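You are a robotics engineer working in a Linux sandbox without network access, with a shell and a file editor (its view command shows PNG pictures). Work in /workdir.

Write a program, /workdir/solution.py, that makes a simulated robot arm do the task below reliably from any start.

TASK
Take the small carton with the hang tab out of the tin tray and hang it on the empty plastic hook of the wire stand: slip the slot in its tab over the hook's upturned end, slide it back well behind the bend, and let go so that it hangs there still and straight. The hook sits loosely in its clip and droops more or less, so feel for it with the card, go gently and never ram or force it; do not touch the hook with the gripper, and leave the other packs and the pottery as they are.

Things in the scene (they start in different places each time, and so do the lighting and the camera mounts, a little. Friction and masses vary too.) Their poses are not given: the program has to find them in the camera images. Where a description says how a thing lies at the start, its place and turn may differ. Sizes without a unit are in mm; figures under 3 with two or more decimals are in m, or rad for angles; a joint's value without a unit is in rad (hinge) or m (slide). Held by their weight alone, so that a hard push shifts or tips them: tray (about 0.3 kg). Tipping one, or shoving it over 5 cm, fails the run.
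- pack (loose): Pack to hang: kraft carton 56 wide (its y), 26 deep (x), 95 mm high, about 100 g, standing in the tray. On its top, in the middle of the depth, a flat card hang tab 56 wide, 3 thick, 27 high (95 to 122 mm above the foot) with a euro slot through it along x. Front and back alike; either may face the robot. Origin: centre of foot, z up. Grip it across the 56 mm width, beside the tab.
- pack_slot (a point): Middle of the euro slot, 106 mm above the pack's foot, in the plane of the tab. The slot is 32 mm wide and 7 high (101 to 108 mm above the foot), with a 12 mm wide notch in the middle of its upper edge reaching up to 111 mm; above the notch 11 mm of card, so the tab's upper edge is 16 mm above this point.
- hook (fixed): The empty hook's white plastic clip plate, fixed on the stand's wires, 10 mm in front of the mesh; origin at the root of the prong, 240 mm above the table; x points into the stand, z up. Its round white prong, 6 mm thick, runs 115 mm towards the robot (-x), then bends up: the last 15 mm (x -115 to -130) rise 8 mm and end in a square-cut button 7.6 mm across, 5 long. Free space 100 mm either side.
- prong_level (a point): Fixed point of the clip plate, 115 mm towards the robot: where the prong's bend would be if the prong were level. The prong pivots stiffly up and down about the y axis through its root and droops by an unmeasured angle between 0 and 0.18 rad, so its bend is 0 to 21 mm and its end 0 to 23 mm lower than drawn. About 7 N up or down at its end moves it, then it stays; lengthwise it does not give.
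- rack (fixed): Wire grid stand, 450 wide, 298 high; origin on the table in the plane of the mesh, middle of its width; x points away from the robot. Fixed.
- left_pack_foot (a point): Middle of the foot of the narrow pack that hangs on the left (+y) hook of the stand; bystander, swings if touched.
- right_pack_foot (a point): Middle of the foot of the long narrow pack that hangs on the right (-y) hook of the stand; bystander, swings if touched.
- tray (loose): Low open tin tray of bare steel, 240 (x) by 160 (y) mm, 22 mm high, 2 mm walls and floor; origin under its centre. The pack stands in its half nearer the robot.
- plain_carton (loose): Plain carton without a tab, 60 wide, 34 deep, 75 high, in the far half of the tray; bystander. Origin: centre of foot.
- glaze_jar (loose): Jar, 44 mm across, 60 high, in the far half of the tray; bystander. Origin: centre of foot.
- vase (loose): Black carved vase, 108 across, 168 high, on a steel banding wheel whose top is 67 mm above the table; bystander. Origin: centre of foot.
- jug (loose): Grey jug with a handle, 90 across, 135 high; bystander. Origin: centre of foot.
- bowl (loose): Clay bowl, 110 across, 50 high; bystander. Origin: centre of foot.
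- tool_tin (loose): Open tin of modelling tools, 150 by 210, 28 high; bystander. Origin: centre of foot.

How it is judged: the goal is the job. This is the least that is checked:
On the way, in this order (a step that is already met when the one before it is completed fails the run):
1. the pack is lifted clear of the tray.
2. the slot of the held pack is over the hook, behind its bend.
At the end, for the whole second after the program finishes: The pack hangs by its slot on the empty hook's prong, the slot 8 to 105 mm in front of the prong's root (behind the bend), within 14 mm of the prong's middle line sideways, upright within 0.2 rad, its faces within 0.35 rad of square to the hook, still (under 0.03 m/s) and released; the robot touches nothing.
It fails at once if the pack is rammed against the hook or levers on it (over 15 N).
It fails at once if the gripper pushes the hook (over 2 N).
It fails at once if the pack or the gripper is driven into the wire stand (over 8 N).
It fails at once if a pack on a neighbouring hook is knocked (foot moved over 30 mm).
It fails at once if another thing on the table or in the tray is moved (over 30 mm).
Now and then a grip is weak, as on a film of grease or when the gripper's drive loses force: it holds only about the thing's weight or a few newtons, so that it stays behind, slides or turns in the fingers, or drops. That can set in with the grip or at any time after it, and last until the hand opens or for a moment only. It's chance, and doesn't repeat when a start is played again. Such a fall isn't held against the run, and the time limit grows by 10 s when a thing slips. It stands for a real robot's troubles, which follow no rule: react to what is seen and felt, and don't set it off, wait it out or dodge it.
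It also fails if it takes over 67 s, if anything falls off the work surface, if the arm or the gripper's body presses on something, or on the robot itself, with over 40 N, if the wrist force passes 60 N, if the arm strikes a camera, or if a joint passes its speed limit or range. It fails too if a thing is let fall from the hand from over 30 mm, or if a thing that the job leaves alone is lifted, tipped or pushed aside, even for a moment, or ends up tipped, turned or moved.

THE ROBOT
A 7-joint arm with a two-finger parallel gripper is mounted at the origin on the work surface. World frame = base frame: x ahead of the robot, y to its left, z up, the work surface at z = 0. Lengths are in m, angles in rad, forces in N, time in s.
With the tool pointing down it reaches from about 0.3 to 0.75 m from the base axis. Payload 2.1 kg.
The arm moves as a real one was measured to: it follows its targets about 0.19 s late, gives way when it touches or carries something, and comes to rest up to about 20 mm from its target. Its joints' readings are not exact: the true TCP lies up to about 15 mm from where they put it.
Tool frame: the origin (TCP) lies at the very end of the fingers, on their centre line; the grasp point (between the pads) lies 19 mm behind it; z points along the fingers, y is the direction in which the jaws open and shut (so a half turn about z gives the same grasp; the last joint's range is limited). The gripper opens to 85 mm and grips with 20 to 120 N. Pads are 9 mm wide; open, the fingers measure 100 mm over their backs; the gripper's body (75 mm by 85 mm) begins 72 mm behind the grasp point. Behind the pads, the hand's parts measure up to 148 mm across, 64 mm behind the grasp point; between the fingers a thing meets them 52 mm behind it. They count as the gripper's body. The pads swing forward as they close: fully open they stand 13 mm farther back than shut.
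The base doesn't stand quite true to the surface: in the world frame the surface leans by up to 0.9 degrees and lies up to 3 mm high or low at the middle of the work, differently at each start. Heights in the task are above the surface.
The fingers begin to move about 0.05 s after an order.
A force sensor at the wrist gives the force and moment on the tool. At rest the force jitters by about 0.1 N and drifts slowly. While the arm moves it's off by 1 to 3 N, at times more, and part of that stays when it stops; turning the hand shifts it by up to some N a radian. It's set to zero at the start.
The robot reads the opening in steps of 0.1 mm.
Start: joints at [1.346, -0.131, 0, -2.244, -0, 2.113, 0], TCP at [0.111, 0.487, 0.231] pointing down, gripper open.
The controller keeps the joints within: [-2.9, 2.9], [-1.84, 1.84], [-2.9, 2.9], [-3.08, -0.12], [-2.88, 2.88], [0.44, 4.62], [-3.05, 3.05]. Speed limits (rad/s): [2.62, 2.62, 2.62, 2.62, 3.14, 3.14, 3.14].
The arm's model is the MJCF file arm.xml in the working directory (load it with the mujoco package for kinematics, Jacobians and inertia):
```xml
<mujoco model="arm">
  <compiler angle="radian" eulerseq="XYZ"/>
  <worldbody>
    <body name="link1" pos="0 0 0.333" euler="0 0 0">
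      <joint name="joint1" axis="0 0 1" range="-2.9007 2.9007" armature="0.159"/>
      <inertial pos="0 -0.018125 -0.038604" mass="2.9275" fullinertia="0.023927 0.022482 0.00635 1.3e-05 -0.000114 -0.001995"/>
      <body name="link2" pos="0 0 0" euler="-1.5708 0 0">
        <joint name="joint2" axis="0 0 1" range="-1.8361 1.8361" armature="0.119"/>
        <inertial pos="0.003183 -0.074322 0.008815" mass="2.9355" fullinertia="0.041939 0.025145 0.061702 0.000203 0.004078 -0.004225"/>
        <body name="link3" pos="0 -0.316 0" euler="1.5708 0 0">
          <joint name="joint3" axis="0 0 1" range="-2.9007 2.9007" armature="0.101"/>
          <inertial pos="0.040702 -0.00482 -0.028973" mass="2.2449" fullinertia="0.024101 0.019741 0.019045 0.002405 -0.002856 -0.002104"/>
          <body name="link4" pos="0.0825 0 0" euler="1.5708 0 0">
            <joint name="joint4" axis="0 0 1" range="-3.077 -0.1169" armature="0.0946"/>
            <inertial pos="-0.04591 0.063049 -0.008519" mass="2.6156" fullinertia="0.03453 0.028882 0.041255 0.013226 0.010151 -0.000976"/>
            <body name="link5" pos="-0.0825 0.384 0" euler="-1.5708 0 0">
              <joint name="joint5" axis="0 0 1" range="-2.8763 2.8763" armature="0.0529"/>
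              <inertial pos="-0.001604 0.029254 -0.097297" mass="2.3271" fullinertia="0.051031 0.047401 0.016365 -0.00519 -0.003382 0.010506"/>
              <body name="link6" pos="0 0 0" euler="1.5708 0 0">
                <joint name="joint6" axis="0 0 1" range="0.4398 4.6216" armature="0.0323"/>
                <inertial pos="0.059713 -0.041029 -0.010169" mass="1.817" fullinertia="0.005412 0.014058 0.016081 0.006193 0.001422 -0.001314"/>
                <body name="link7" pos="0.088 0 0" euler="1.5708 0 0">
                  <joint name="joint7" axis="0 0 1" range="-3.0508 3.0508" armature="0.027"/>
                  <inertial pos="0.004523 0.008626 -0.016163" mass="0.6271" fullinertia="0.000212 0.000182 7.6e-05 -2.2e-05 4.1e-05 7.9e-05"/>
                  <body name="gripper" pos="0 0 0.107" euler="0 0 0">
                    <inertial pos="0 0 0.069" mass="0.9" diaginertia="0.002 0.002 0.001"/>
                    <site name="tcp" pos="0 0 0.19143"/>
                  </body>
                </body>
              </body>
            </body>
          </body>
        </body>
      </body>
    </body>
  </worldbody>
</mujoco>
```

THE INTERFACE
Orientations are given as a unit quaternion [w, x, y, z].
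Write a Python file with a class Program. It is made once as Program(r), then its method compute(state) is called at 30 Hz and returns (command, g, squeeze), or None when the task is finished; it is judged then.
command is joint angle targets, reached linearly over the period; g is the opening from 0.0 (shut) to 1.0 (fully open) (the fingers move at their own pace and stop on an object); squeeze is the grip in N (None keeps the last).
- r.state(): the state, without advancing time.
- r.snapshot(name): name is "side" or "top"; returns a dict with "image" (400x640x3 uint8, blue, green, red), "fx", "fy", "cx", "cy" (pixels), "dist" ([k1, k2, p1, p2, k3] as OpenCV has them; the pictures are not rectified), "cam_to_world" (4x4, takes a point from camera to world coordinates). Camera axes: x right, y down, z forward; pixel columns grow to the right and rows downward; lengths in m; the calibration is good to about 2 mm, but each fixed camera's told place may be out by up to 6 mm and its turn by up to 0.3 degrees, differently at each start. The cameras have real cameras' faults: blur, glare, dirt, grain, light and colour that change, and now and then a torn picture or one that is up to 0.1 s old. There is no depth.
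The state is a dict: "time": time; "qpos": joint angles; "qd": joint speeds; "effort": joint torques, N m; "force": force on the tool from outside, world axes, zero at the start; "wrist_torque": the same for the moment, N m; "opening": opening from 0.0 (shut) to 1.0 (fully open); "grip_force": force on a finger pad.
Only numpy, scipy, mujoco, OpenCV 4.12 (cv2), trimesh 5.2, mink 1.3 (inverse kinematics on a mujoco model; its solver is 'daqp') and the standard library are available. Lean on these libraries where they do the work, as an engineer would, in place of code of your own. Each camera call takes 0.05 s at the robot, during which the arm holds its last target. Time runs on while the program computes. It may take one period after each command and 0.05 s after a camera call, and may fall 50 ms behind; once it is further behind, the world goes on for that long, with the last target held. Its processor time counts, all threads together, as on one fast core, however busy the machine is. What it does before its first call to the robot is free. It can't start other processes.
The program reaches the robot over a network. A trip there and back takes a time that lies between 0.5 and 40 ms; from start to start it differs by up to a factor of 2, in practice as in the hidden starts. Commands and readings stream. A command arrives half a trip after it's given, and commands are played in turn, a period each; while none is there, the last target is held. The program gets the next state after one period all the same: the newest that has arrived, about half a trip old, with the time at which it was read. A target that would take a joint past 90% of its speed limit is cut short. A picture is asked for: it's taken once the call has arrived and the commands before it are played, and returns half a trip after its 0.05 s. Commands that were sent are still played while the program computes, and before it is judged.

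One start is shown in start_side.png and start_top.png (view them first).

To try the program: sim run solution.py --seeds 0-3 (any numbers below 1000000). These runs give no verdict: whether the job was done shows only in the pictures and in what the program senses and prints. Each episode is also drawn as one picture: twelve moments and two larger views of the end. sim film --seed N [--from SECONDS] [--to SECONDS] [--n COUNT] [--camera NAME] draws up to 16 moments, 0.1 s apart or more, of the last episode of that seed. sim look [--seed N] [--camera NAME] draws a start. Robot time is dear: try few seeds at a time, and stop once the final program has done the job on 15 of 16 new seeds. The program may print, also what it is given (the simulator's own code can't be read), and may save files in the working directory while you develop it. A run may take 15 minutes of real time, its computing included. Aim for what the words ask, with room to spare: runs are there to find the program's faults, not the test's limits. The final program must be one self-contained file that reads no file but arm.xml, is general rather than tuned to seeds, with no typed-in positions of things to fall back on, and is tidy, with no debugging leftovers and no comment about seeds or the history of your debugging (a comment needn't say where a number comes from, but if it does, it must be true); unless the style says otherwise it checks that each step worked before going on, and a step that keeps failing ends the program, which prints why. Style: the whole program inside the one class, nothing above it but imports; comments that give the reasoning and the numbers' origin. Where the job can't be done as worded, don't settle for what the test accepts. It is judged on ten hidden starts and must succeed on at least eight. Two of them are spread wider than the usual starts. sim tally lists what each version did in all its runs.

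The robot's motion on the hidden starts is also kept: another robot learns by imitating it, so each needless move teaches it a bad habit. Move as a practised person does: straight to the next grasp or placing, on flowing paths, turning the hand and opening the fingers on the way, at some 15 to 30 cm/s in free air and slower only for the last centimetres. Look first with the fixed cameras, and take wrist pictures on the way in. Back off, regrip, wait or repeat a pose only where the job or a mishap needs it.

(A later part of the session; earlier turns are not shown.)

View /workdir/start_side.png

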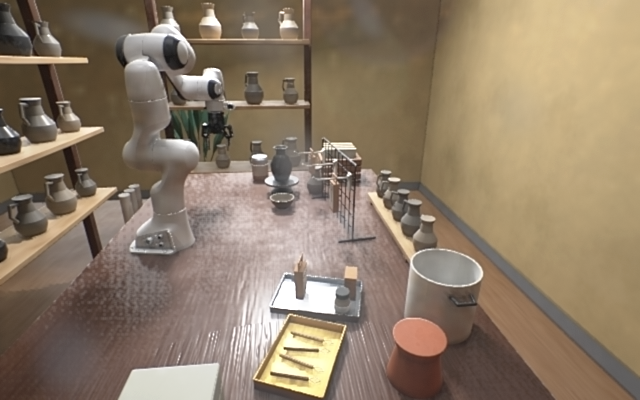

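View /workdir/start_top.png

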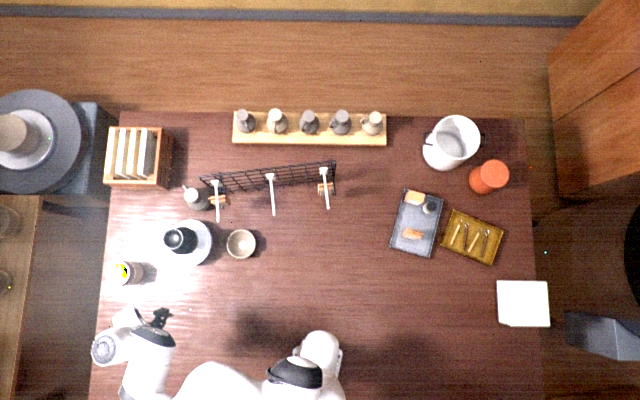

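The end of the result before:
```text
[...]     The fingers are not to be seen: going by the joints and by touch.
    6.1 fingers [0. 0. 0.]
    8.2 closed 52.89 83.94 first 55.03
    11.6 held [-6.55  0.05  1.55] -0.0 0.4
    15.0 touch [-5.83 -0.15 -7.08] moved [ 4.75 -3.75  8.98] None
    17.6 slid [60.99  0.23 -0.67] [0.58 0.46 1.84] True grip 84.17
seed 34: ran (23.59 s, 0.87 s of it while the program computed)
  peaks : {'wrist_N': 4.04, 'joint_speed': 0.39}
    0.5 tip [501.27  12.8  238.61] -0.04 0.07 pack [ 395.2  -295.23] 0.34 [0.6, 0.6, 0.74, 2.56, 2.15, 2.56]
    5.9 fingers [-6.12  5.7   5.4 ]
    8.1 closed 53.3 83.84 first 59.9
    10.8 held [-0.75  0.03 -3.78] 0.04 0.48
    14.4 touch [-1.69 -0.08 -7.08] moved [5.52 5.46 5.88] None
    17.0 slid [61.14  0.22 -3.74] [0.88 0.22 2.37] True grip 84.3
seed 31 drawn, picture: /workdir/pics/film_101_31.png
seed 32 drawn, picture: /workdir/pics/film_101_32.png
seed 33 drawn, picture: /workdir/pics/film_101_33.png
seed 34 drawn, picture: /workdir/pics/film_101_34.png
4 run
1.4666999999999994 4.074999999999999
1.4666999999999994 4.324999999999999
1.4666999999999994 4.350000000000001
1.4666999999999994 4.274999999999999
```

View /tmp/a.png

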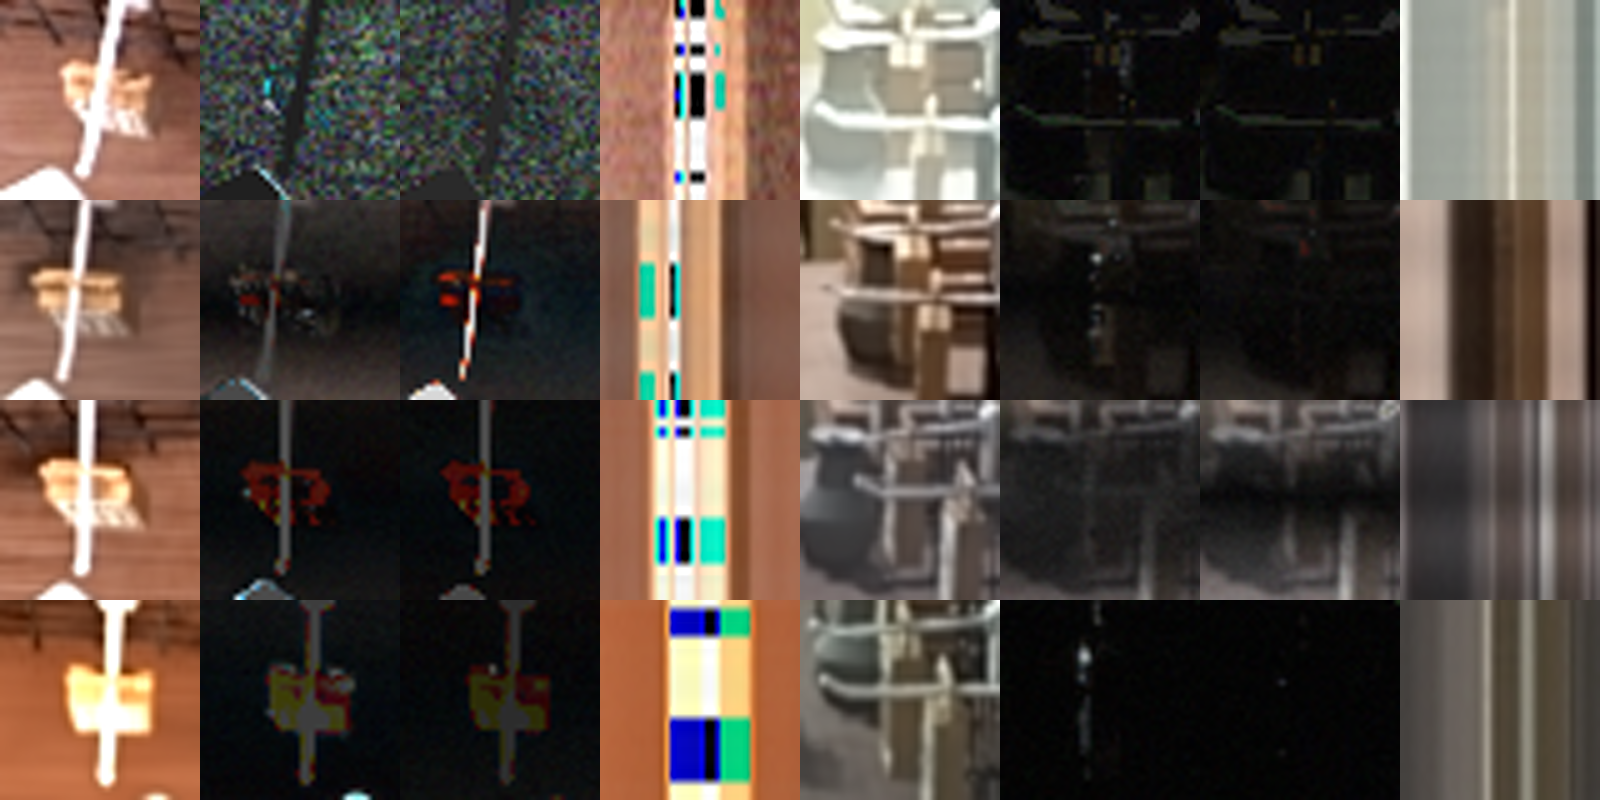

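```bash
cd /workdir; wc solution.py; sed -n 1,420p solution.py
```

```bash
cd /workdir; sed -n 420,1100p solution.py
```

```text
  942  6719 53537 solution.py
from collections import deque

import cv2
import mink
import mujoco
import numpy as np
from scipy.interpolate import BPoly
from scipy.optimize import differential_evolution
from scipy.spatial.transform import Rotation


class Program:
    """Takes the pack out of the tray and hangs it on the empty hook.

    The cameras and the joint readings are each several mm out, while the hook's button clears the
    slot's notch by about 1 mm. So the fixed cameras find the pack and the hook, the side camera then
    compares the fingers with the pack and the held pack with the hook, and the rest is done by
    feel: the wrist moment tells where the button touches the card, and the card slides up the
    button until its slot drops over it.

    Steps that move are generators, yielding once per control period. A hand pose is
    (x, y, z, yaw, pitch) of the grasp point; at pitch 0 the fingers point straight down.
    """

    DT = 1 / 30
    UP = np.array([0, 0, 1.0, 0, 0])
    TOOL_DOWN = np.diag([1.0, -1, -1])

    # From the task's description.
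    ROOT_HEIGHT = 0.240
    SLOT_HEIGHT = 0.106
    TRAY_FLOOR = 0.002
    TCP_TO_GRASP = 0.019
    RAMP_SLOPE = 8 / 15
    PACK_BOXES = np.array([[(-0.013, -0.028, 0.0), (0.013, 0.028, 0.095)],
                           [(-0.0015, -0.028, 0.095), (0.0015, 0.028, 0.122)]])
    TRAY_BOXES = np.array([[(-0.12, -0.08, -0.002), (0.12, 0.08, 0.020)]])

    # Gripped 88 mm above its foot, the tab's edge stays 18 mm short of the palm (52 mm behind the
    # grasp point), which keeps the palm off the hook even if the card passes just under the button.
    GRIP_HEIGHT = 0.088
    SQUEEZE = 80.0

    # Measured in the cameras' pictures: the neighbouring hooks and the ten uprights across the
    # stand, and the open fingers as boxes about the grasp point (half x, y from, y to, z from, z to).
    NEIGHBOURS = (-0.185, 0.185)
    UPRIGHTS = np.linspace(-0.222, 0.222, 10)
    FINGER_PARTS = ((0.0045, 0.0425, 0.050, -0.006, 0.011), (0.0075, 0.0425, 0.053, 0.011, 0.047),
                    (0.013, 0.040, 0.066, 0.047, 0.12), (0.016, 0.0, 0.045, 0.055, 0.12))

    # Fitted to logged motion: the arm's servo is a spring and damper in the joints plus one at the
    # flange, against dry friction, and carries 3.6 N (0.4 N m about the flange) more than it allows for.
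    JOINT_STIFFNESS = np.array([40.0, 30, 50, 25, 35, 25, 10])
    FLANGE_STIFFNESS = np.array([400.0, 400, 400, 15, 15, 15])
    JOINT_DAMPING = np.array([5.4, 7.6, 6.2, 6.4, 3.6, 2.5, 1.3])
    FLANGE_DAMPING = np.array([37.0, 37, 37, 2, 2, 2])
    FRICTION = np.array([0.8, 0.65, 0.8, 0.75, 0.8, 0.62, 0.37])
    EXTRA_WEIGHT, EXTRA_MOMENT = 3.6, 0.4
    # Logged touches show the wrist moment to be taken about link 7's origin, this far behind the grasp point.
    SENSOR_TO_GRASP = 0.2794

    def __init__(self, r):
        self.r = r
        self.model = mujoco.MjModel.from_xml_path("arm.xml")
        self.data = mujoco.MjData(self.model)
        self.arm = mink.Configuration(self.model)
        self.tool_task = mink.FrameTask("tcp", "site", position_cost=1.0, orientation_cost=0.3)
        self.posture_task = mink.PostureTask(self.model, cost=[0, 0, 0.004, 0, 0.002, 0, 0])
        self.limits = [mink.ConfigurationLimit(self.model, min_distance_from_limits=0.08)]
        self.state = r.state()
        self.arm.update(self.state["qpos"])
        self.planned = deque([self.arm.q] * 4, maxlen=4)
        self.torque_bias = np.zeros(7)
        self.goal = self.hand()
        self.last_step = np.zeros(5)
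        self.opening = 1.0
        self.weak_periods = 0
        self.steps = self.job()

    def compute(self, state):
        self.state = state
        self.weak_periods = self.weak_periods + 1 if state["grip_force"] < 0.6 * self.SQUEEZE else 0
        before = self.goal
        try:
            next(self.steps)
            self.last_step = self.goal - before
            return self.servo(), float(self.opening), self.SQUEEZE
        except StopIteration:
            return None
        except RuntimeError as reason:
            print("Stopped:", reason)
            return None

    # ------------------------------------------------------------------ the job

    def job(self):
        self.scene = self.look(4, ("top", "side"))
        self.find_pack()
        self.find_hook()
        yield from self.pick(self.foot, self.pack_yaw, self.tray_side)
        for _ in range(4):
            if (yield from self.carry()) and (yield from self.hang()):
                yield from self.release()
                return
            if self.has_pack():
                print("The grip is not to be trusted: setting the pack down to grip it again.")
                yield from self.regrip()
            if not self.has_pack():
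                print("The pack is not in the hand: looking for it.")
                yield from self.fetch_dropped()
        raise RuntimeError("the pack could not be hung in four grips")

    def has_pack(self, width=0.056):
        """Squeezed, the carton reads 1 to 3 mm under its width."""
        return -0.008 < 0.085 * self.state["opening"] - width < 0.006

    def grip_is_firm(self):
        """A mere dip in the pads' force is let pass: the look before threading shows what it did."""
        return self.has_pack() and self.weak_periods < 6

    def pick(self, foot, yaw, side):
        """Grip the standing pack from above, across its width."""
        self.grasp = yield from self.reach(np.r_[foot + [0, 0, self.GRIP_HEIGHT], yaw, 0.0], side)
        self.grasp_offset, self.lean = self.offset, 0.0
        yield from self.close()

    def reach(self, grasp, side):
        """Bring the open fingers round the pack; returns the grasp pose as the joints measure it."""
        self.opening = 1.0
        back = np.r_[self.axes(*grasp[3:])[:, 2], 0, 0]
        hover = grasp + 0.075 * back
        path = [hover + 0.05 * back, hover]
        if np.linalg.norm((hover - self.goal)[:2]) > 0.2:
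            # A long swing bows inwards and upwards, clear of the vase and the hooks (0.25 m high).
            # A slanted wrist has no room near the base, so any slant comes last.
            upright = hover * [1, 1, 1, 1, 0]
            middle = (self.goal + upright) / 2
            middle[:3] = np.r_[0.40 * middle[:2] / np.linalg.norm(middle[:2]), 0.38]
            path = [self.goal + max(0.36 - self.goal[2], 0) * self.UP, middle,
                    self.clear_of_hooks(upright + 0.17 * self.UP), upright + 0.13 * self.UP, hover]
        yield from self.glide(path, 0.3, polar=True)
        yield from self.pause(0.2)
        self.offset = self.find_fingers(side)
        grasp = grasp - np.r_[self.offset, 0, 0]

        # The side camera cannot tell sideways from up, so a finger may still land on the pack.
        for attempt in range(3):
            rest = self.wrench()
            path = [grasp + 0.06 * back, grasp + 0.05 * back, grasp] if attempt == 0 else [grasp]
            if (yield from self.guarded(self.glide(path, 0.07, 0.4), lambda: (self.wrench() - rest)[2] < 3.0, brake=0)):
                return grasp
            yield from self.pause(0.1)
            axes = self.axes(grasp[3])
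            force, moment = (self.wrench() - rest).reshape(2, 3) @ axes
            finger = np.sign(moment[0] - self.SENSOR_TO_GRASP * force[1])
            shift = np.r_[0.011 * finger * axes[:, 1], 0, 0]
            print("A finger landed on the pack: moving over.")
            grasp, self.offset = grasp + shift, self.offset - shift[:3]
            clear = np.r_[self.goal[:2], self.hand()[2] + 0.012, self.goal[3:]]
            yield from self.glide([clear, clear + shift], 0.07, 0.3)
        raise RuntimeError("the fingers keep landing on the pack")

    def close(self, width=0.056):
        """Slowly up to the carton's width, so that a pad slides the pack over instead of knocking it."""
        for self.opening in np.r_[np.arange(1, (width - 0.005) / 0.085, -0.03), np.zeros(7)]:
            yield

    def open(self, width=0.056):
        for self.opening in np.r_[np.arange((width - 0.003) / 0.085, 1, 0.04), np.ones(3)]:
            yield

    def carry(self):
        """From the tray to 32 mm in front of the hook's tip; False if the grip fails on the way."""
        if not self.grip_is_firm():
            return False
        # Straight up past the tab's height first, so that a pack which stays behind is not pulled
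        # over; then along the stand, well in front of the neighbouring hook.
        lifted = self.goal + 0.12 * self.UP
        path = [self.goal + 0.10 * self.UP, lifted, self.clear_of_hooks(lifted),
                self.holding([-0.11, self.NEIGHBOURS[0] - self.hook_offset, -0.008]), self.holding([-0.08, -0.02, -0.008]),
                self.holding([-0.032, 0, -0.008])]
        return (yield from self.guarded(self.glide(path, 0.27), self.grip_is_firm))

    def hang(self):
        """Thread the slot over the hook and slide it back; False if the pack needs a new grip."""
        aim, sideways = np.zeros(3), [0.0, 0.004, -0.004, 0.0]
        for attempt in range(4):
            yield from self.pause(0.2)
            if not self.grip_is_firm():
                return False
            shift, self.lean = self.find_held(turned=attempt > 0)
            # The camera's own error stays under 16 mm and 0.15 rad; more than that is a slip.
            if abs(self.lean) > 0.15 or shift[2] < -0.02:
                return False
            self.offset, self.lean = self.offset + shift, 0.0

            trouble = yield from self.thread(aim, sideways[0])
            if trouble is None:
                return True
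            print("Threading failed:", trouble)
            yield from self.slide(-0.030)
            if trouble == "weak grip":
                if self.has_pack():
                    _, self.lean = self.find_held(turned=True)
                return False
            if trouble == "card too low":
                aim[2] += 0.011
            elif trouble == "card too high":
                aim[2] -= 0.011
            else:
                aim[2] -= 0.003
                sideways.pop(0)
            aim[1] = self.slot()[1]
        raise RuntimeError("the slot would not go over the hook in four tries")

    def thread(self, aim, sideways):
        """One try, from in front of the hook to hanging on it; returns None or what went wrong."""
        trouble = yield from self.touch(aim)
        touched = self.slot()
        trouble = trouble or (yield from self.find_slot(sideways))
        self.catch = self.slot()
        if trouble:
            return trouble
        self.goal = self.holding(self.catch)
        # A catch without any rise is either a direct hit or the tab's upper edge under the button.
        if self.catch[2] - touched[2] < 0.002:
            if not (yield from self.slide(0.004)):
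                return "jammed"
            if not (yield from self.rests_on_hook(0.004)):
                return "card too low"
        # 62 mm from the button leaves the slot some 50 mm behind the bend and 65 mm from the root,
        # and the gripper's body 35 mm from the mesh.
        if not (yield from self.slide(0.062)):
            return "jammed"
        # The slot has 4 mm of play around the straight prong.
        if not (yield from self.rests_on_hook(0.008)):
            return "card too low"
        return None

    def rests_on_hook(self, depth):
        """Lower the pack until the hook takes about its weight, as it will only if the card is threaded."""
        before, start = self.goal, self.slot()[2]
        while self.feel()[0][2] < 0.8:
            if self.slot()[2] < start - depth:
                yield from self.glide([before], 0.02, 0.2)
                return False
            self.nudge([0, 0, -0.008])
            yield
        return True

    def touch(self, aim):
        """Creep forward until the card meets the button."""
        # The button's lower rim leads, 1.8 mm beyond and 3.4 mm below the tip's middle. It is aimed just
        # under the notch's top: from 12 mm above to 8 mm below that, sliding the card up finds the slot.
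        target = aim + [-0.0033, 0, -0.007]
        readings, speed = [], 0.0
        while self.grip_is_firm():
            # The sensor's zero wanders with motion, so it is taken from the last moments in free air.
            readings.append(self.wrench())
            self.rest = np.mean(readings[-30:-8] or readings, axis=0)
            if len(readings) > 8 and self.feel()[0][0] < -0.6:
                return None
            gap = target - self.slot(self.goal)
            if gap[0] < -0.014:
                return "card too low"
            speed = min(speed + 0.004, np.clip(0.012 + 2 * (gap[0] - 0.008), 0.012, 0.04))
            self.nudge(np.r_[speed, 4 * gap[1:]])
            yield
        return "weak grip"

    def find_slot(self, sideways):
        """Press with 2 N, centre the button on the card, and rise until the slot's floor catches under it."""
        start = self.slot()
        total = weight = yielding = 0
        for _ in range(180):
            force, moment, lever = self.feel()
            slot, goal = self.slot(), self.slot(self.goal)
            entered = slot[0] - start[0]
            # Sliding on the button drags with 0.4 times the push; a pull beyond that is the catch.
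            if force[2] - 0.5 * force[0] < -0.9:
                return None
            # The button is through after 4.5 mm; a card that goes on resisting is turning in the fingers.
            yielding = yielding + 1 if entered > 0.0055 and force[0] < -0.3 else 0
            if not self.grip_is_firm() or yielding > 5:
                return "weak grip"
            if slot[2] - start[2] > 0.021:
                return "card too high"
            # A point contact's moment is square to its lever, which gives the button's place across
            # the card: to 2 mm in one reading, to under 1 mm once the weight has reached 1.5.
            total += moment[1] * (moment[1] * slot[1] - moment @ lever)
            weight += moment[1] ** 2
            off = total / weight + sideways - goal[1] if weight > 1.5 else 0.0
            centred = (weight > 1.5 and abs(off) < 0.003) or entered > 0.004
            self.nudge([0.003 * (force[0] + 2.2) * (entered < 0.006), np.clip(3 * off, -0.012, 0.012), 0.008 * centred])
            yield
        return "jammed"

    def slide(self, distance):
        """Follow the prong to a distance from the catch (negative: back off it), giving way to every force."""
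        direction = np.sign(distance)
        best, stalled = -np.inf, 0
        while stalled < 40:
            force = self.feel()[0]
            gone = self.slot(self.goal)[0] - self.catch[0]
            left = direction * (distance - gone)
            if left < 0:
                return True
            progress = direction * self.slot()[0]
            best, stalled = (progress, 0) if progress > best + 0.001 else (best, stalled + 1)
            # Slowly over the button and the 14.5 mm of ramp behind it, and again at the end.
            pace = np.clip(0.015 + 1.5 * (abs(gone - 0.006) - 0.006), 0.015, min(0.045, 0.015 + 1.6 * left))
            speed = direction * pace * np.clip(1 + direction * force[0] / 3, -0.3, 1)
            slope = np.tan(self.droop - np.arctan(self.RAMP_SLOPE) * (gone < 0.0145)) * (gone > -0.002)
            self.nudge([speed, 0.003 * force[1], slope * speed + 0.004 * force[2]])
            yield
        if direction < 0:
            raise RuntimeError("the pack is stuck on the hook")
        return False

    def release(self):
        """Let go, draw the hand up and back, and look whether the pack stayed."""
        slot = self.slot()
        self.goal = self.holding(slot)
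        yield from self.open()
        away = self.goal + np.r_[self.frame @ [-0.05, 0, 0.10], 0, 0]
        yield from self.glide([self.goal + 0.07 * self.UP, away], 0.15, 0.5)
        yield from self.pause(0.2)
        if not self.sees_hanging(slot):
            raise RuntimeError("the prong took the pack's weight, but the side camera does not see it hanging")
        print("The pack hangs on the hook.")

    # ------------------------------------------------------------------ mishaps

    def set_down(self, pose, via, width=0.056):
        """Lower the pack until it stands; it may have slid up to 45 mm down in the fingers."""
        above = pose + 0.05 * self.UP
        if self.goal[2] > above[2] or np.linalg.norm((self.goal - pose)[:2]) > 0.02:
            if not (yield from self.guarded(self.glide([*via, above], 0.22), lambda: self.has_pack(width))):
                return
            yield from self.pause(0.1)
        rest = self.wrench()
        yield from self.guarded(self.glide([pose - 0.004 * self.UP], 0.04, 0.4),
                                lambda: (self.wrench() - rest)[2] < 3.0, brake=0)
        self.goal = np.r_[self.goal[:2], self.hand()[2], self.goal[3:]]

    def regrip(self):
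        """Stand the pack where it was taken from, open the hand and close it again."""
        self.offset = self.grasp_offset
        via = [self.grasp + 0.13 * self.UP]
        if np.linalg.norm((self.goal - self.grasp)[:2]) > 0.05:
            level = np.r_[self.grasp[:2], self.goal[2], self.grasp[3:]]
            via = [self.clear_of_hooks(self.goal), self.clear_of_hooks(level)] + via
        yield from self.set_down(self.grasp - [0, 0, 0, 0, self.lean], via)
        if self.has_pack():
            yield from self.open()
            self.lean = 0.0
            yield from self.glide([self.grasp], 0.07, 0.4)
            yield from self.close()

    def fetch_dropped(self):
        """Move out of the cameras' way, find the pack, and grip it again standing in the tray."""
        self.opening = 1.0
        lost = self.goal[:3]
        bearing = np.arctan2(lost[1], lost[0])
        inward, aside = ([0.36 * np.cos(a), 0.36 * np.sin(a), 0.34, a / 2, 0] for a in (bearing, bearing + 0.9))
        yield from self.glide([np.r_[lost[:2], 0.30, self.goal[3:]], inward, aside], 0.3, polar=True)
        yield from self.pause(0.2)
        centre, yaw, posture, side = self.find_dropped(lost)
        # The wrist needs 55 mm in front of the hooks' tips, its bracket 115 mm, a slant towards them 80 mm more.
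        x, y, _ = self.frame.T @ (centre - self.tip)
        room = -x if y > self.NEIGHBOURS[0] - self.hook_offset - 0.12 else np.inf
        turn = yaw - self.hook_yaw
        needed = max(0.055, 0.115 * np.cos(turn - 0.8))
        if posture == "standing" and room > needed:
            foot = np.r_[centre[:2], self.TRAY_FLOOR]
        elif room > (0.0 if posture == "standing" else needed + 0.08 * max(np.cos(turn), 0)):
            yaw = yield from self.stand_in_tray(centre, yaw, posture, side)
            foot, side = self.foot, self.tray_side
        else:
            raise RuntimeError("the pack lies under the hooks, where the hand cannot reach it safely")
        yield from self.pick(foot, yaw, side)

    def stand_in_tray(self, centre, yaw, posture, side):
        """Take the pack with a slanted hand and stand it where it first stood; returns its yaw there."""
        # It is stood up with the wrist leaning away from the stand, where there is room for it.
        turn = np.arctan2(self.foot[1], self.foot[0]) + 1.2
        if posture == "standing":
            # Leaning towards the robot, the wrist stays clear of the hooks.
            grasp = np.r_[centre[:2], 0.07, yaw, -0.5]
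            stand = np.r_[self.foot + [0, 0, 0.07], turn, -0.5]
        else:
            # Gripped 60 mm from its foot and above its middle, to keep the fingertips off the table and,
            # on edge, above the tray's wall. Of the quarter turn the hand takes 0.45 rad here.
            above = 0.019 if posture == "on edge" else 0.007
            bearing = np.arctan2(centre[1], centre[0])
            yaw = bearing + np.clip((yaw - bearing + np.pi) % (2 * np.pi) - np.pi, -2.85, 2.85)  # the last joint's range
            grasp = np.r_[centre + self.axes(yaw) @ [0.0125, 0, above], yaw, 0.45]
            stand = np.r_[self.foot + self.axes(turn) @ [-above, 0, 0.06], turn, 0.45 - np.pi / 2]
            fingers = self.place(self.grid([-0.01, 0.01], [-0.054, 0.054], [0]), grasp[:3], yaw)[0]
            in_tray = (abs((fingers - self.tray) @ self.axes(self.tray_yaw))[:, :2] < self.TRAY_BOXES[0, 1, :2]).all(1)
            if posture == "flat" and in_tray.any() != in_tray.all():
                raise RuntimeError("the pack lies against the tray's wall, which the fingers would grip with it")
        width = 0.026 if posture == "on edge" else 0.056
        yield from self.reach(grasp, side)
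        yield from self.close(width)
        if not self.has_pack(width):
            raise RuntimeError("the dropped pack could not be gripped")
        stand[:3] -= self.offset
        # The hand travels upright, since a slanted wrist has no room near the base, and slants above the tray.
        lifted, arrival = np.r_[self.goal[:2], 0.16, yaw, 0], np.r_[stand[:2], 0.17, turn, 0]
        first = self.goal + 0.03 * self.UP if posture == "standing" else lifted
        path = [first, self.clear_of_hooks(lifted), self.clear_of_hooks(arrival), arrival]
        if (yield from self.guarded(self.glide(path, 0.22), lambda: self.has_pack(width))):
            yield from self.set_down(stand, [stand + 0.09 * self.UP], width)
        if not self.has_pack(width):
            raise RuntimeError("the pack was dropped again on the way to the tray")
        yield from self.open(width)
        back = np.r_[self.axes(*stand[3:])[:, 2], 0, 0]
        yield from self.glide([self.goal + 0.08 * back, np.r_[self.goal[:2], 0.2, stand[3], 0] + 0.04 * back], 0.25)
        return stand[3] - np.pi / 2 * (posture == "on edge")
```

```text
        return stand[3] - np.pi / 2 * (posture == "on edge")

    # ------------------------------------------------------------------ the held pack and the sense of touch

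    def slot(self, hand=None):
        """The held pack's slot in the hook's frame (origin at the tip, x into the stand)."""
        hand = self.hand() if hand is None else hand
        slot = hand[:3] + self.offset + (self.SLOT_HEIGHT - self.GRIP_HEIGHT) * self.axes(*hand[3:])[:, 2]
        return self.frame.T @ (slot - self.tip)

    def holding(self, slot):
        """The hand pose that holds the pack square to the hook with its slot there."""
        grasp = self.tip + self.frame @ slot - self.offset - [0, 0, self.SLOT_HEIGHT - self.GRIP_HEIGHT]
        return np.r_[grasp, self.hook_yaw, 0.0]

    def clear_of_hooks(self, pose):
        """The pose drawn back, if need be, to 130 mm in front of the hooks' tips."""
        over = max(self.frame[:, 0] @ (pose[:3] - self.tip) + 0.13, 0)
        return pose - np.r_[over * self.frame[:, 0], 0, 0]

    def nudge(self, velocity):
        self.goal = self.goal + np.r_[self.frame @ velocity * self.DT, 0, 0]

    def wrench(self):
        return np.r_[self.state["force"], self.state["wrist_torque"]]

    def feel(self):
        """Force on the slot, its moment and its lever from the sensor, in the hook's frame.

        Across the lever the force is taken from the moment, which is about five times less noisy."""
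        force, moment = (self.wrench() - self.rest).reshape(2, 3) @ self.frame
        length = self.SENSOR_TO_GRASP - (self.SLOT_HEIGHT - self.GRIP_HEIGHT)
        down = -self.frame.T @ self.hand_axes()[:, 2]
        return np.cross(moment, down) / length + down * (down @ force), moment, length * down

    # ------------------------------------------------------------------ moving

    @staticmethod
    def axes(yaw, pitch=0.0):
        return Rotation.from_euler("ZY", [yaw, pitch]).as_matrix()

    def hand_axes(self):
        self.data.qpos[:] = self.state["qpos"]
        mujoco.mj_kinematics(self.model, self.data)
        return self.data.site("tcp").xmat.reshape(3, 3) @ self.TOOL_DOWN

    def hand(self):
        """The hand pose by the joint readings; adding self.offset gives its place in the cameras."""
        axes = self.hand_axes()
        return np.r_[self.data.site("tcp").xpos + self.TCP_TO_GRASP * axes[:, 2],
                     np.arctan2(-axes[0, 1], axes[1, 1]), np.arctan2(-axes[2, 0], axes[2, 2])]

    def solve(self):
        """Joint angles for the goal; the spare joint drifts slowly towards an upright elbow."""
        axes = self.axes(*self.goal[3:])
        self.tool_task.set_target(mink.SE3.from_rotation_and_translation(
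            mink.SO3.from_matrix(axes @ self.TOOL_DOWN), self.goal[:3] - self.TCP_TO_GRASP * axes[:, 2]))
        for _ in range(2):
            self.posture_task.set_target(0.99 * self.arm.q)
            step = mink.solve_ik(self.arm, [self.tool_task, self.posture_task], 1.0, "daqp", 1e-5, limits=self.limits)
            # At most 1.8 rad/s, under 70 % of the slowest joint's limit.
            self.arm.integrate_inplace(step, min(1.0, 0.03 / (abs(step).max() + 1e-9)))
        return self.arm.q

    def servo(self):
        """Joint targets that lead the plan by what the arm's soft servo needs to follow it within 1 mm."""
        q, past = self.solve(), self.planned
        speed = (q - past[-1]) / self.DT
        acceleration = np.clip((q - 2 * past[-1] + past[-2]) / self.DT ** 2, -3, 3)
        error = 0.6 * past[-3] + 0.4 * past[-4] - self.state["qpos"]  # readings trail commands by 3.4 periods
        past.append(q)

        jacobian, torque = np.zeros((6, 7)), np.zeros(7)
        self.data.qpos[:] = q
        mujoco.mj_forward(self.model, self.data)
        mujoco.mj_mulM(self.model, self.data, torque, acceleration)
        flange = self.data.body("gripper")
        mujoco.mj_jacBody(self.model, self.data, jacobian[:3], jacobian[3:], flange.id)
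        stiffness = np.diag(self.JOINT_STIFFNESS) + jacobian.T * self.FLANGE_STIFFNESS @ jacobian
        damping = np.diag(self.JOINT_DAMPING) + jacobian.T * self.FLANGE_DAMPING @ jacobian
        load = np.r_[0, 0, self.EXTRA_WEIGHT, np.cross(flange.xmat.reshape(3, 3)[:, 2], [0, 0, self.EXTRA_MOMENT])]

        # Just under the friction is fed forward; a bounded integral does the rest, and cannot wind up
        # into a hard push. The gains were tuned on a model of the fitted servo.
        self.torque_bias = np.clip(self.torque_bias + 1.5 * self.DT * stiffness @ error, -1.5 * self.FRICTION, 1.5 * self.FRICTION)
        friction = 0.9 * self.FRICTION * np.clip((speed + 4 * error) / 0.008, -1, 1)
        torque += damping @ speed + jacobian.T @ load + friction + self.torque_bias
        return np.clip(q + 0.4 * error + np.linalg.solve(stiffness, torque), *(self.model.jnt_range + [0.02, -0.02]).T)

    def glide(self, poses, speed, ramp=0.7, polar=False):
        """A Bezier curve from the goal, shaped by the poses, at an even speed with soft ends."""
        knots = np.array([self.goal, *poses])
        if polar:
            knots[:, :2] = np.c_[np.hypot(knots[:, 0], knots[:, 1]), np.arctan2(knots[:, 1], knots[:, 0])]
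        curve = BPoly(knots[:, None], [0, 1])

        def at(u):
            p = curve(u)
            return np.c_[p[:, 0] * np.cos(p[:, 1]), p[:, 0] * np.sin(p[:, 1]), p[:, 2:]] if polar else p

        u = np.linspace(0, 1, 1000)
        # A radian of turn counts as 0.2 m of travel.
        arc = np.r_[0, np.cumsum(np.linalg.norm(np.diff(at(u), axis=0) * [1, 1, 1, 0.2, 0.2], axis=1) + 1e-9)]
        pace = np.convolve(np.ones(max(1, round(arc[-1] / speed / self.DT))), np.hanning(round(ramp / self.DT) + 2)[1:-1])
        for self.goal in at(np.interp(np.cumsum(pace) / pace.sum() * arc[-1], arc, u)):
            yield
            # Where the wrist has to swing round, the path waits for the joints.
            for waited in range(46):
                if np.linalg.norm(self.tool_task.compute_error(self.arm)[:3]) < 0.004:
                    break
                if waited == 45:
                    raise RuntimeError("the next pose is out of the arm's reach")
                yield

    def guarded(self, motion, all_well, brake=8):
        """Run a motion while all is well; otherwise stop within brake periods and return False."""
        for _ in motion:
            yield
            if not all_well():
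                step = self.last_step
                for share in np.linspace(1, 0, brake + 1)[1:]:
                    self.goal = self.goal + share * step
                    yield
                return False
        return True

    def pause(self, seconds):
        for _ in range(round(seconds / self.DT)):
            yield

    # ------------------------------------------------------------------ pictures and models

    def look(self, count, names):
        """One clean picture per camera: leaving out each pixel's extremes drops torn frames and thins the grain."""
        shots = [[self.r.snapshot(name) for name in names] for _ in range(count)]
        self.state = self.r.state()
        self.planned.extend([self.planned[-1]] * 4)
        cams = {}
        for name, frames in zip(names, zip(*shots)):
            stack = np.array([frame["image"] for frame in frames])
            image = (stack.sum(0, dtype=np.float32) - stack.min(0) - stack.max(0)) / (count - 2)
            cams[name] = dict(frames[0], image=image, tones=self.tones(image))
        return cams

    def look_again(self, aligned):
        """A new picture with an aligned camera's calibration, and its change since the first look."""
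        name = "top" if aligned is self.scene["top"] else "side"
        new = self.look(3, (name,))[name]
        change = new["tones"] - aligned["tones"]
        change -= np.median(change[::8, ::8], axis=(0, 1))  # the light's flicker
        return dict(aligned, image=new["image"], tones=new["tones"], change=change,
                    moved=np.tanh(np.linalg.norm(change, axis=2) / 0.5))

    def aligned(self, cam, point, seen):
        """The camera with its centre shifted so that a point found from above falls where it was seen."""
        du, dv = self.project(cam, seen) - self.project(cam, point)
        return dict(cam, cx=cam["cx"] + du, cy=cam["cy"] + dv)

    @staticmethod
    def tones(image):
        """Lightness, red against blue and purple against green, on a scale that evens out glare and shade."""
        b, g, r = cv2.split(np.log(image + 20) - 0.25 * np.log(275 - image))
        return cv2.merge([(b + g + r) / 3, 1.5 * (r - b), 1.5 * (r + b - 2 * g)])

    @staticmethod
    def whiteness(cam):
        """Blue shows white plastic best on the red table and is the last colour to burn out;
        dividing by the local spread makes faint and strong detail count alike."""
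        blue = cam["image"][..., 0] - 30 * np.log(260 - cam["image"][..., 0])
        detail = blue - cv2.GaussianBlur(blue, (0, 0), 6)
        return detail / (np.sqrt(cv2.GaussianBlur(detail ** 2, (0, 0), 10)) + 2)

    @staticmethod
    def project(cam, points):
        """Pixels of world points in any array shape, without the Jacobians that slow cv2.projectPoints."""
        pose = cam["cam_to_world"].astype(np.float32)
        p = (np.asarray(points, np.float32) - pose[:3, 3]) @ pose[:3, :3]
        x, y = p[..., 0] / p[..., 2], p[..., 1] / p[..., 2]
        k1, k2, p1, p2, k3, fx, fy, cx, cy = map(float, [*cam["dist"], cam["fx"], cam["fy"], cam["cx"], cam["cy"]])
        r = x * x + y * y
        radial = 1 + r * (k1 + r * (k2 + r * k3))
        return np.stack([fx * (x * radial + 2 * p1 * x * y + p2 * (r + 2 * x * x)) + cx,
                         fy * (y * radial + 2 * p2 * x * y + p1 * (r + 2 * y * y)) + cy], -1)

    @staticmethod
    def sample(image, pixels):
        flat = np.ascontiguousarray(pixels, np.float32).reshape(len(pixels), -1, 2)
        values = cv2.remap(image, flat, None, cv2.INTER_CUBIC, borderMode=cv2.BORDER_REPLICATE)
        return values.reshape(pixels.shape[:-1] + image.shape[2:])

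    @staticmethod
    def place(points, origin, yaw, pitch=0.0):
        """A model's k points at n poses: n x k x 3."""
        origin = np.atleast_2d(origin)
        angles = np.stack(np.broadcast_arrays(yaw, pitch, origin[:, 0])[:2], -1)
        return np.asarray(points) @ Rotation.from_euler("ZY", angles).as_matrix().transpose(0, 2, 1) + origin[:, None]

    @staticmethod
    def grid(*axes):
        return np.stack(np.meshgrid(*axes, indexing="ij"), -1).reshape(-1, len(axes))

    @staticmethod
    def search(score, centre, reach, rounds, crowd):
        """The best parameters within centre +- reach, and their score; score takes n x parameters."""
        centre, reach = np.asarray(centre, float), np.asarray(reach, float)
        best = differential_evolution(lambda p: -score(p.T), list(zip(centre - reach, centre + reach)),
                                      popsize=crowd // len(centre), maxiter=rounds, tol=0, mutation=(0.4, 0.9),
                                      recombination=0.9, polish=False, vectorized=True, updating="deferred", rng=0)
        return best.x, -best.fun

    def plan_view(self, cam, image, height, step):
        """The table in front of the robot on a level plane (rows along x), and each pixel's world point."""
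        world = np.dstack(np.broadcast_arrays(np.arange(0.2, 0.9, step)[:, None], np.arange(-0.7, 0.7, step), height))
        return self.sample(image, self.project(cam, world)), world

    @staticmethod
    def best_match(views, world, yaws, match):
        """Turn plan views to each yaw and score every place with match; the best score, its place and yaw."""
        size = views[0].shape[::-1]
        best = (-np.inf,)
        for yaw in yaws:
            turn = cv2.getRotationMatrix2D((size[0] / 2, size[1] / 2), -np.degrees(yaw), 1)
            score = match(*(cv2.warpAffine(view, turn, size, borderMode=cv2.BORDER_REPLICATE) for view in views))
            _, top, _, at = cv2.minMaxLoc(score)
            if top > best[0]:
                col, row = np.clip(cv2.invertAffineTransform(turn) @ [*at, 1], 0, np.subtract(size, 1))
                best = (top, world[round(row), round(col)], yaw)
        return best

    def ridge(self, image, pixels, width, sign=1):
        """How far lines (... x points x 2) stand out from both their sides, point by point."""
        along = pixels[..., -1:, :] - pixels[..., :1, :]
        across = along[..., ::-1] * [width, -width] / np.linalg.norm(along, axis=-1, keepdims=True)
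        mid, left, right = (sign * self.sample(image, pixels + k * across) for k in (0, 1, -1))
        return np.maximum(np.tanh(mid - 0.25 * (left + right) - 0.5 * np.maximum(left, right)), -0.3)

    def outline(self, cam, foot, yaw, pitch, boxes=PACK_BOXES):
        """The edges of boxes that a camera sees, in pieces of about 20 mm: pieces x 4 points x 3."""
        eye = self.axes(yaw, pitch).T @ (cam["cam_to_world"][:3, 3] - foot)
        pieces = []
        for box in boxes:
            facing = np.array([eye < box[0], eye > box[1]])
            for axis, i, j in np.ndindex(3, 2, 2):
                a, b = (axis + 1) % 3, (axis + 2) % 3
                count = 4 * round((box[1, axis] - box[0, axis]) / 0.02)
                if count and (facing[i, a] or facing[j, b]):
                    line = np.empty((count, 3))
                    line[:, axis] = np.linspace(*box[:, axis], 2 * count + 1)[1::2]
                    line[:, a], line[:, b] = box[i, a], box[j, b]
                    pieces.append(line.reshape(-1, 4, 3))
        return np.concatenate(pieces)

    def edge_score(self, cam, pieces, foot, yaw, pitch, weights=1.0, gap=0.7):
        """How well the picture's edges lie on the outline, 0 to 1, for n poses.

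        In a later picture an edge counts only if the change shows it too, which removes the background."""
        pixels = self.project(cam, self.place(pieces.reshape(-1, 3), foot, yaw, pitch)).reshape(-1, len(pieces), 4, 2)
        along = pixels[:, :, -1:] - pixels[:, :, :1]
        length = np.linalg.norm(along, axis=-1, keepdims=True) + 1e-6
        across = along[..., ::-1] * np.float32([gap, -gap]) / length
        step = np.min([np.linalg.norm((self.sample(cam[layer], pixels + across) - self.sample(cam[layer], pixels - across)).mean(2), axis=-1)
                       for layer in ("tones", "change") if layer in cam], axis=0)
        weights = weights * length[..., 0, 0].mean(0)
        return step / (step + 0.25) @ weights / weights.sum()

    # ------------------------------------------------------------------ finding things

    def find_tray(self):
        """The tray is the 240 x 160 mm rectangle that is lighter and less red than the table all round.

        Being flat, it falls on the same spot of the plan from both cameras, unlike the pots."""
        views = []
        for name, light in (("top", 0.6), ("side", 0.2)):
            tones = self.scene[name]["tones"]
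< truncated lines 275-305 >
...eturn inside - outside

        self.tray, self.tray_yaw = self.find_tray()
        guesses = self.grid(np.arange(-0.10, 0.011, 0.004), np.arange(-0.06, 0.061, 0.004), np.arange(-1.05, 1.06, 0.15))
        feet = self.place(guesses * [1, 1, 0], self.tray, self.tray_yaw)[0]
        scores = kraft(feet, guesses[:, 2])
        foot, yaw, contrast = feet[scores.argmax()], guesses[scores.argmax(), 2], max(scores.max(), 0.01)

        # The first reach covers the two cameras' disagreement and the patch's parallax.
        fit = [0, 0, yaw]
        for reach, rounds, crowd in (([0.024, 0.032, 0.45], 30, 120), ([0.004, 0.004, 0.08], 12, 45)):
            pieces = self.outline(side, foot, fit[2], 0)
            fit, quality = self.search(lambda p: self.edge_score(side, pieces, foot + p[:, [0, 0, 1]] * [1, 0, 1], p[:, 2], 0)
                                       + 0.1 * kraft(foot, p[:, 2]) / contrast, fit, reach, rounds, crowd)
        if quality < 0.5 or contrast < 0.25:
            return self.find_pack_in_glare(self.tray, self.tray_yaw)
        seen, yaw = foot + [fit[0], 0, fit[1]], fit[2]
        pieces = self.outline(top, foot, yaw, 0)
        self.foot, _ = self.search(lambda p: self.edge_score(top, pieces, p, yaw, 0) + 0.2 * kraft(p, yaw) / contrast,
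                                   foot, [0.010, 0.012, 1e-6], 15, 45)
        self.pack_yaw = yaw
        self.tray_side = self.aligned(side, self.foot + [0, 0, 0.07], seen + [0, 0, 0.07])

    def find_pack_in_glare(self, tray, tray_yaw):
        """Glare can burn the pack out from above: then the tray ties the two cameras together, and
        the side camera alone finds the pack on the tray's floor."""
        top, side = self.scene["top"], self.scene["side"]
        rim = self.outline(top, tray, tray_yaw, 0, self.TRAY_BOXES)
        fit, _ = self.search(lambda p: self.edge_score(top, rim, tray + p * [1, 1, 0], p[:, 2], 0),
                             [0, 0, tray_yaw], [0.012, 0.012, 0.1], 20, 60)
        tray, tray_yaw = tray + fit * [1, 1, 0], fit[2]
        rim = self.outline(side, tray, tray_yaw, 0, self.TRAY_BOXES)
        (dx, dz), _ = self.search(lambda p: self.edge_score(side, rim, tray + p[:, [0, 0, 1]] * [1, 0, 1], tray_yaw, 0),
                                  [0, 0], [0.024, 0.024], 20, 100)
        self.tray_side = side = self.aligned(side, tray, tray + [dx, 0, dz])

        feet = self.place(self.grid(np.arange(-0.10, 0.011, 0.003), np.arange(-0.06, 0.061, 0.008), [0]), tray, tray_yaw)[0]
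        yaws = np.arange(-0.8, 0.81, 0.2)
        scores = np.array([self.edge_score(side, self.outline(side, tray, yaw, 0), feet, yaw, 0) for yaw in yaws])
        turn, spot = np.unravel_index(scores.argmax(), scores.shape)
        pieces = self.outline(side, feet[spot], yaws[turn], 0)
        fit, quality = self.search(lambda p: self.edge_score(side, pieces, feet[spot] + p * [1, 1, 0], p[:, 2], 0),
                                   [0, 0, yaws[turn]], [0.006, 0.014, 0.25], 20, 60)
        if quality < 0.35:
            raise RuntimeError("the pack is not to be seen in the tray")
        self.foot, self.pack_yaw = feet[spot] + fit * [1, 1, 0], fit[2]

    def prong(self, distance):
        """The middle line of a level prong, at distances in front of its root."""
        distance = np.asarray(distance)
        return np.c_[-distance, 0 * distance, np.maximum(distance - 0.115, 0) * self.RAMP_SLOPE]

    def stand_score(self, name, white, root, yaw, offset, droop):
        """How well the stand matches a picture, for n poses of the empty hook (offset from the stand's middle)."""
        cam = self.scene[name]
        line = self.prong(np.r_[np.linspace(0.012, 0.128, 30), 0.134, 0.138])
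        weights = np.r_[np.ones(30), -1, -1] / 30  # the last two points lie beyond the tip
        across = self.place([[0.0, 1, 0]], 0 * root, yaw)[:, 0]
        middle = root - across * np.reshape(offset, (-1, 1))
        roots = [root] + [middle + y * across for y in self.NEIGHBOURS]
        prongs = np.stack([self.place(line, r, yaw, -d) for r, d in zip(roots, (droop, 0.0, 0.0))], 1)
        score = self.ridge(white, self.project(cam, prongs), 2.2 if name == "top" else 1.6) @ weights @ [1.0, 0.7, 0.7]
        if name == "top":
            wires = self.place(self.grid([0.010], self.UPRIGHTS, np.linspace(-0.17, 0.04, 8)), middle, yaw)
            return score + 2.5 * self.ridge(white, self.project(cam, wires.reshape(-1, 10, 8, 3)), 2.0, -1).mean(axis=(1, 2))
        plates = np.stack([self.place(self.grid([0.003], [0], np.linspace(-0.045, 0.005, 8)), r, yaw) for r in roots], 1)
        # From the side the prong crosses pottery and shelves; unlike those it has one tone all along.
        tones = self.sample(cam["tones"], self.project(cam, prongs[:, 0, :30])) * [1, 0.5, 0.5]
        uneven = np.minimum(np.linalg.norm(tones - np.median(tones, 1, keepdims=True), axis=2), 0.6).mean(1)
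        return score + 0.8 * self.ridge(white, self.project(cam, plates), 3.5).mean(axis=(1, 2)) - 1.3 * uneven

    def find_stand(self, white):
        """The stand's middle, at the hooks' roots: three bright prongs in front of ten dark uprights."""
        top, step = self.scene["top"], 0.002
        bright, dark = (np.tanh(np.maximum(v - 0.5 * (np.roll(v, 2, 1) + np.roll(v, -2, 1)), -0.3)) for v in (white, -white))
        prongs, world = self.plan_view(top, bright, self.ROOT_HEIGHT, step)
        # An upright falls on the same spot of the plan at every height.
        wires = np.mean([self.plan_view(top, dark, z, 2 * step)[0] for z in np.linspace(0.08, 0.28, 6)], 0)

        def match(prongs, wires):
            prong = cv2.blur(prongs, (1, 62), anchor=(0, 61))
            return (cv2.dilate(prong, np.ones((1, 85))) + 0.7 * sum(np.roll(prong, round(y / step), 1) for y in self.NEIGHBOURS)
                    + 0.3 * np.roll(sum(np.roll(wires, round(y / step), 1) for y in self.UPRIGHTS), -5, 0))

        return self.best_match([prongs, cv2.resize(wires, prongs.shape[::-1])], world, np.arange(-0.48, 0.49, 0.04), match)[1:]

    def find_hook(self):
        """The empty hook's place and turn from above, its droop from the side."""
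        white = {name: self.whiteness(cam) for name, cam in self.scene.items()}

        def from_above(p, droop=0.09):
            return self.stand_score("top", white["top"], np.c_[p[:, :2], np.full(len(p), self.ROOT_HEIGHT)], p[:, 2], p[:, 3], droop)

        # The empty hook has 100 mm free on either side, so it is within 85 mm of the middle.
        middle, yaw = self.find_stand(white["top"])
        offsets = np.arange(-0.085, 0.086, 0.001)
        guesses = np.c_[self.place(self.grid([0], offsets, [0]), middle, yaw)[0, :, :2], np.full(len(offsets), yaw), offsets]
        pose, above = self.search(from_above, guesses[from_above(guesses).argmax()], [0.018, 0.006, 0.04, 0.006], 25, 60)

        root = np.r_[pose[:2], self.ROOT_HEIGHT]
        (dx, dz, self.droop), beside = self.search(
            lambda p: self.stand_score("side", white["side"], root + p[:, [0, 0, 1]] * [1, 0, 1], pose[2], pose[3], p[:, 2]),
            [0, 0, 0.09], [0.026, 0.022, 0.10], 25, 120)
        if above + beside < 2.6:  # true fits score 4 to 6, clutter about 2
            raise RuntimeError("the empty hook is not to be seen")
        seen = root + [dx, 0, dz]

        pose, _ = self.search(lambda p: from_above(p, self.droop), pose, [0.005, 0.003, 0.015, 0.003], 15, 48)
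        root, self.hook_yaw, self.hook_offset = np.r_[pose[:2], self.ROOT_HEIGHT], pose[2], pose[3]
        self.frame = self.axes(self.hook_yaw)
        self.tip = self.place(self.prong([0.130]), root, self.hook_yaw, -self.droop)[0, 0]
        self.hook_side = self.aligned(self.scene["side"], root, seen)

    def find_fingers(self, before):
        """How far the open fingers stand, in the side camera, from where the joints put them."""
        side = self.look_again(before)
        hand = self.hand()
        zoom, reach, size = 4, 12 * 4, np.array([90, 70])
        corner = self.project(side, hand[:3]).astype(int) - [45, 40]
        shape = np.zeros(zoom * size[::-1], np.uint8)
        for x, y0, y1, z0, z1 in self.FINGER_PARTS:
            for finger in (-1, 1):
                box = self.place(self.grid([-x, x], [finger * y0, finger * y1], [z0, z1]), hand[:3], *hand[3:])[0]
                pixels = (self.project(side, box) - corner + 0.5) * zoom - 0.5
                cv2.fillConvexPoly(shape, cv2.convexHull(np.int32(16 * pixels)), 255, cv2.LINE_AA, 4)
        moved = cv2.getRectSubPix(side["moved"], tuple(size), tuple(corner + (size - 1) / 2))
        moved = cv2.resize(moved, shape.shape[::-1], interpolation=cv2.INTER_CUBIC)
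        # Outlines are matched rather than areas, so that the fingertips count and shadows do not.
        shape, moved = (v[5 * zoom:] - cv2.GaussianBlur(v, (0, 0), 10)[5 * zoom:]
                        for v in (cv2.GaussianBlur(np.float32(shape), (0, 0), 2), moved))
        _, quality, _, at = cv2.minMaxLoc(cv2.matchTemplate(moved, shape[reach:-reach, reach:-reach], cv2.TM_CCOEFF_NORMED))
        if quality < 0.3:
            print("The fingers are not to be seen: going by the joints and by touch.")
            return np.zeros(3)
        # Of all shifts that explain these pixels take the likeliest: errors are larger sideways,
        # where the top camera's add to the arm's, than in height.
        spread = np.array([6.5, 6.5, 4.5])
        slope = (self.project(side, hand[:3] + 0.01 * np.eye(3)) - self.project(side, hand[:3])).T / 0.01
        return spread * (np.linalg.pinv(slope * spread) @ (np.array(at) - reach) / zoom)

    def find_held(self, turned):
        """How far the held pack is from where it is believed to be, and how it leans."""
        side = self.look_again(self.hook_side)
        grasp = self.hand()[:3] + self.offset
        pieces = self.outline(side, grasp - [0, 0, self.GRIP_HEIGHT], self.hook_yaw, 0)
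        # The fingers hide the upper part, and the foot's edges are what tells the height.
        height = pieces[..., 2].mean(1)
        weights = np.select([height < 0.001, height < 0.070], [3.0, 1.0], 0.25)
        pieces = pieces - [0, 0, self.GRIP_HEIGHT]
        plane = self.frame[:, [0, 2]]

        def score(p):
            # Kraft may differ from the table in colour only, and colour edges are broad. Where it does
            # not stand out at all, the penalty keeps the fit near what the joints say.
            edges = [self.edge_score(side, pieces, grasp + p[:, :2] @ plane.T, self.hook_yaw, p[:, 2], weights, gap) for gap in (0.7, 1.6)]
            return np.mean(edges, 0) - np.minimum(((p - [0, -0.003, 0]) / [0.03, 0.016, 0.12]) ** 2, 1) @ [0.05, 0.07, 0.05]

        fit, _ = self.search(score, [0, -0.012, 0], [0.022, 0.030, 1.0 if turned else 0.2], 25, 180 if turned else 90)
        # A small lean is the fit's noise, so the shift is read off the well seen lower carton, 50 mm below the pads.
        return plane @ (fit[:2] - [0.05 * np.sin(fit[2]), 0]), fit[2]

    def sees_hanging(self, slot):
        """Whether the picture has changed where the carton should hang; the neighbour may hide its lower part."""
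        side = self.look_again(self.hook_side)
        carton = self.place(self.grid([-0.006, 0, 0.006], [-0.028], np.linspace(-0.06, -0.015, 8)), self.tip + self.frame @ slot, self.hook_yaw)
        return self.sample(side["moved"], self.project(side, carton)).mean() > 0.3

    def find_dropped(self, lost):
        """The middle of the dropped carton, its yaw (lying: towards the tab), its posture, and the side view."""
        top, side = self.look_again(self.scene["top"]), self.look_again(self.tray_side)

        # A pack that stayed behind has hardly changed the picture, so it is sought by its edges alone.
        plain = {key: value for key, value in side.items() if key != "change"}
        pieces = self.outline(side, self.foot, self.pack_yaw, 0)
        fit, quality = self.search(lambda p: self.edge_score(plain, pieces, self.foot + p * [1, 1, 0], p[:, 2], 0),
                                   [0, 0, self.pack_yaw], [0.012, 0.016, 0.25], 20, 60)
        if quality > 0.8 * self.edge_score(self.tray_side, pieces, self.foot, self.pack_yaw, 0)[0]:
            return self.foot + [fit[0], fit[1], 0.0475], fit[2], "standing", side

        # Otherwise it is near one of the strongest new patches from above: lighter than the table
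        # was there, or redder than the tray.
        new = np.maximum(cv2.blur(top["change"], (3, 3))[..., :2].max(axis=2), 0)
        view, world = self.plan_view(top, np.tanh(new), 0.04, 0.005)
        patch = (cv2.blur(view, (8, 8)) - cv2.blur(view, (30, 30))) * (np.linalg.norm(world[..., :2] - lost[:2], axis=2) < 0.22)
        fits = []
        for _ in range(3):
            spot = world[np.unravel_index(patch.argmax(), patch.shape)]
            patch[np.linalg.norm(world - spot, axis=2) < 0.06] = 0
            fits += [self.fit_dropped(top, side, spot, posture) for posture in ("standing", "flat", "on edge")]
            quality, *found = max(fits, key=lambda fit: fit[0])
            if quality > 1.1:  # true fits score 1.0 to 1.5, wrong ones up to 1.0
                break
        if quality < 0.8:
            raise RuntimeError("the dropped pack is not to be seen")
        return found

    def fit_dropped(self, top, side, spot, posture):
        """The best fit of the pack in one posture near a spot: quality, then as find_dropped."""
        boxes = (self.PACK_BOXES[..., [1, 0, 2]] if posture == "on edge" else self.PACK_BOXES) - [0, 0, 0.0475]
        pitch, height = (0.0, 0.0475) if posture == "standing" else (np.pi / 2, boxes[0, 1, 0])
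        spot = np.r_[spot[:2], height]
        centres = spot + self.grid(*2 * [np.arange(-0.036, 0.037, 0.006)], [0])
        yaws = np.arange(-1.5, 1.6, 0.2)
        scores = np.array([self.edge_score(top, self.outline(top, spot, yaw, pitch, boxes), centres, yaw, pitch) for yaw in yaws])
        turn, at = np.unravel_index(scores.argmax(), scores.shape)
        fits = []
        # Lying, it looks much the same end for end. The side camera is allowed a few mm more error here.
        for yaw in yaws[turn] + np.array([0.0] if posture == "standing" else [0.0, np.pi]):
            outlines = [self.outline(cam, spot, yaw, pitch, boxes) for cam in (top, side)]

            def both(p):
                centre = centres[at] + p[:, :3] * [1, 1, 0]
                return (self.edge_score(top, outlines[0], centre, p[:, 2], pitch)
                        + self.edge_score(side, outlines[1], centre + p[:, [3, 3, 4]] * [1, 0, 1], p[:, 2], pitch))

            fit, quality = self.search(both, [0, 0, yaw, 0, 0], [0.025, 0.025, 0.2, 0.005, 0.006], 22, 75)
            centre = centres[at] + fit[:3] * [1, 1, 0]
            fits.append((quality, centre, fit[2], posture, self.aligned(side, centre, centre + [fit[3], 0, fit[4]])))
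        return max(fits, key=lambda fit: fit[0])
```

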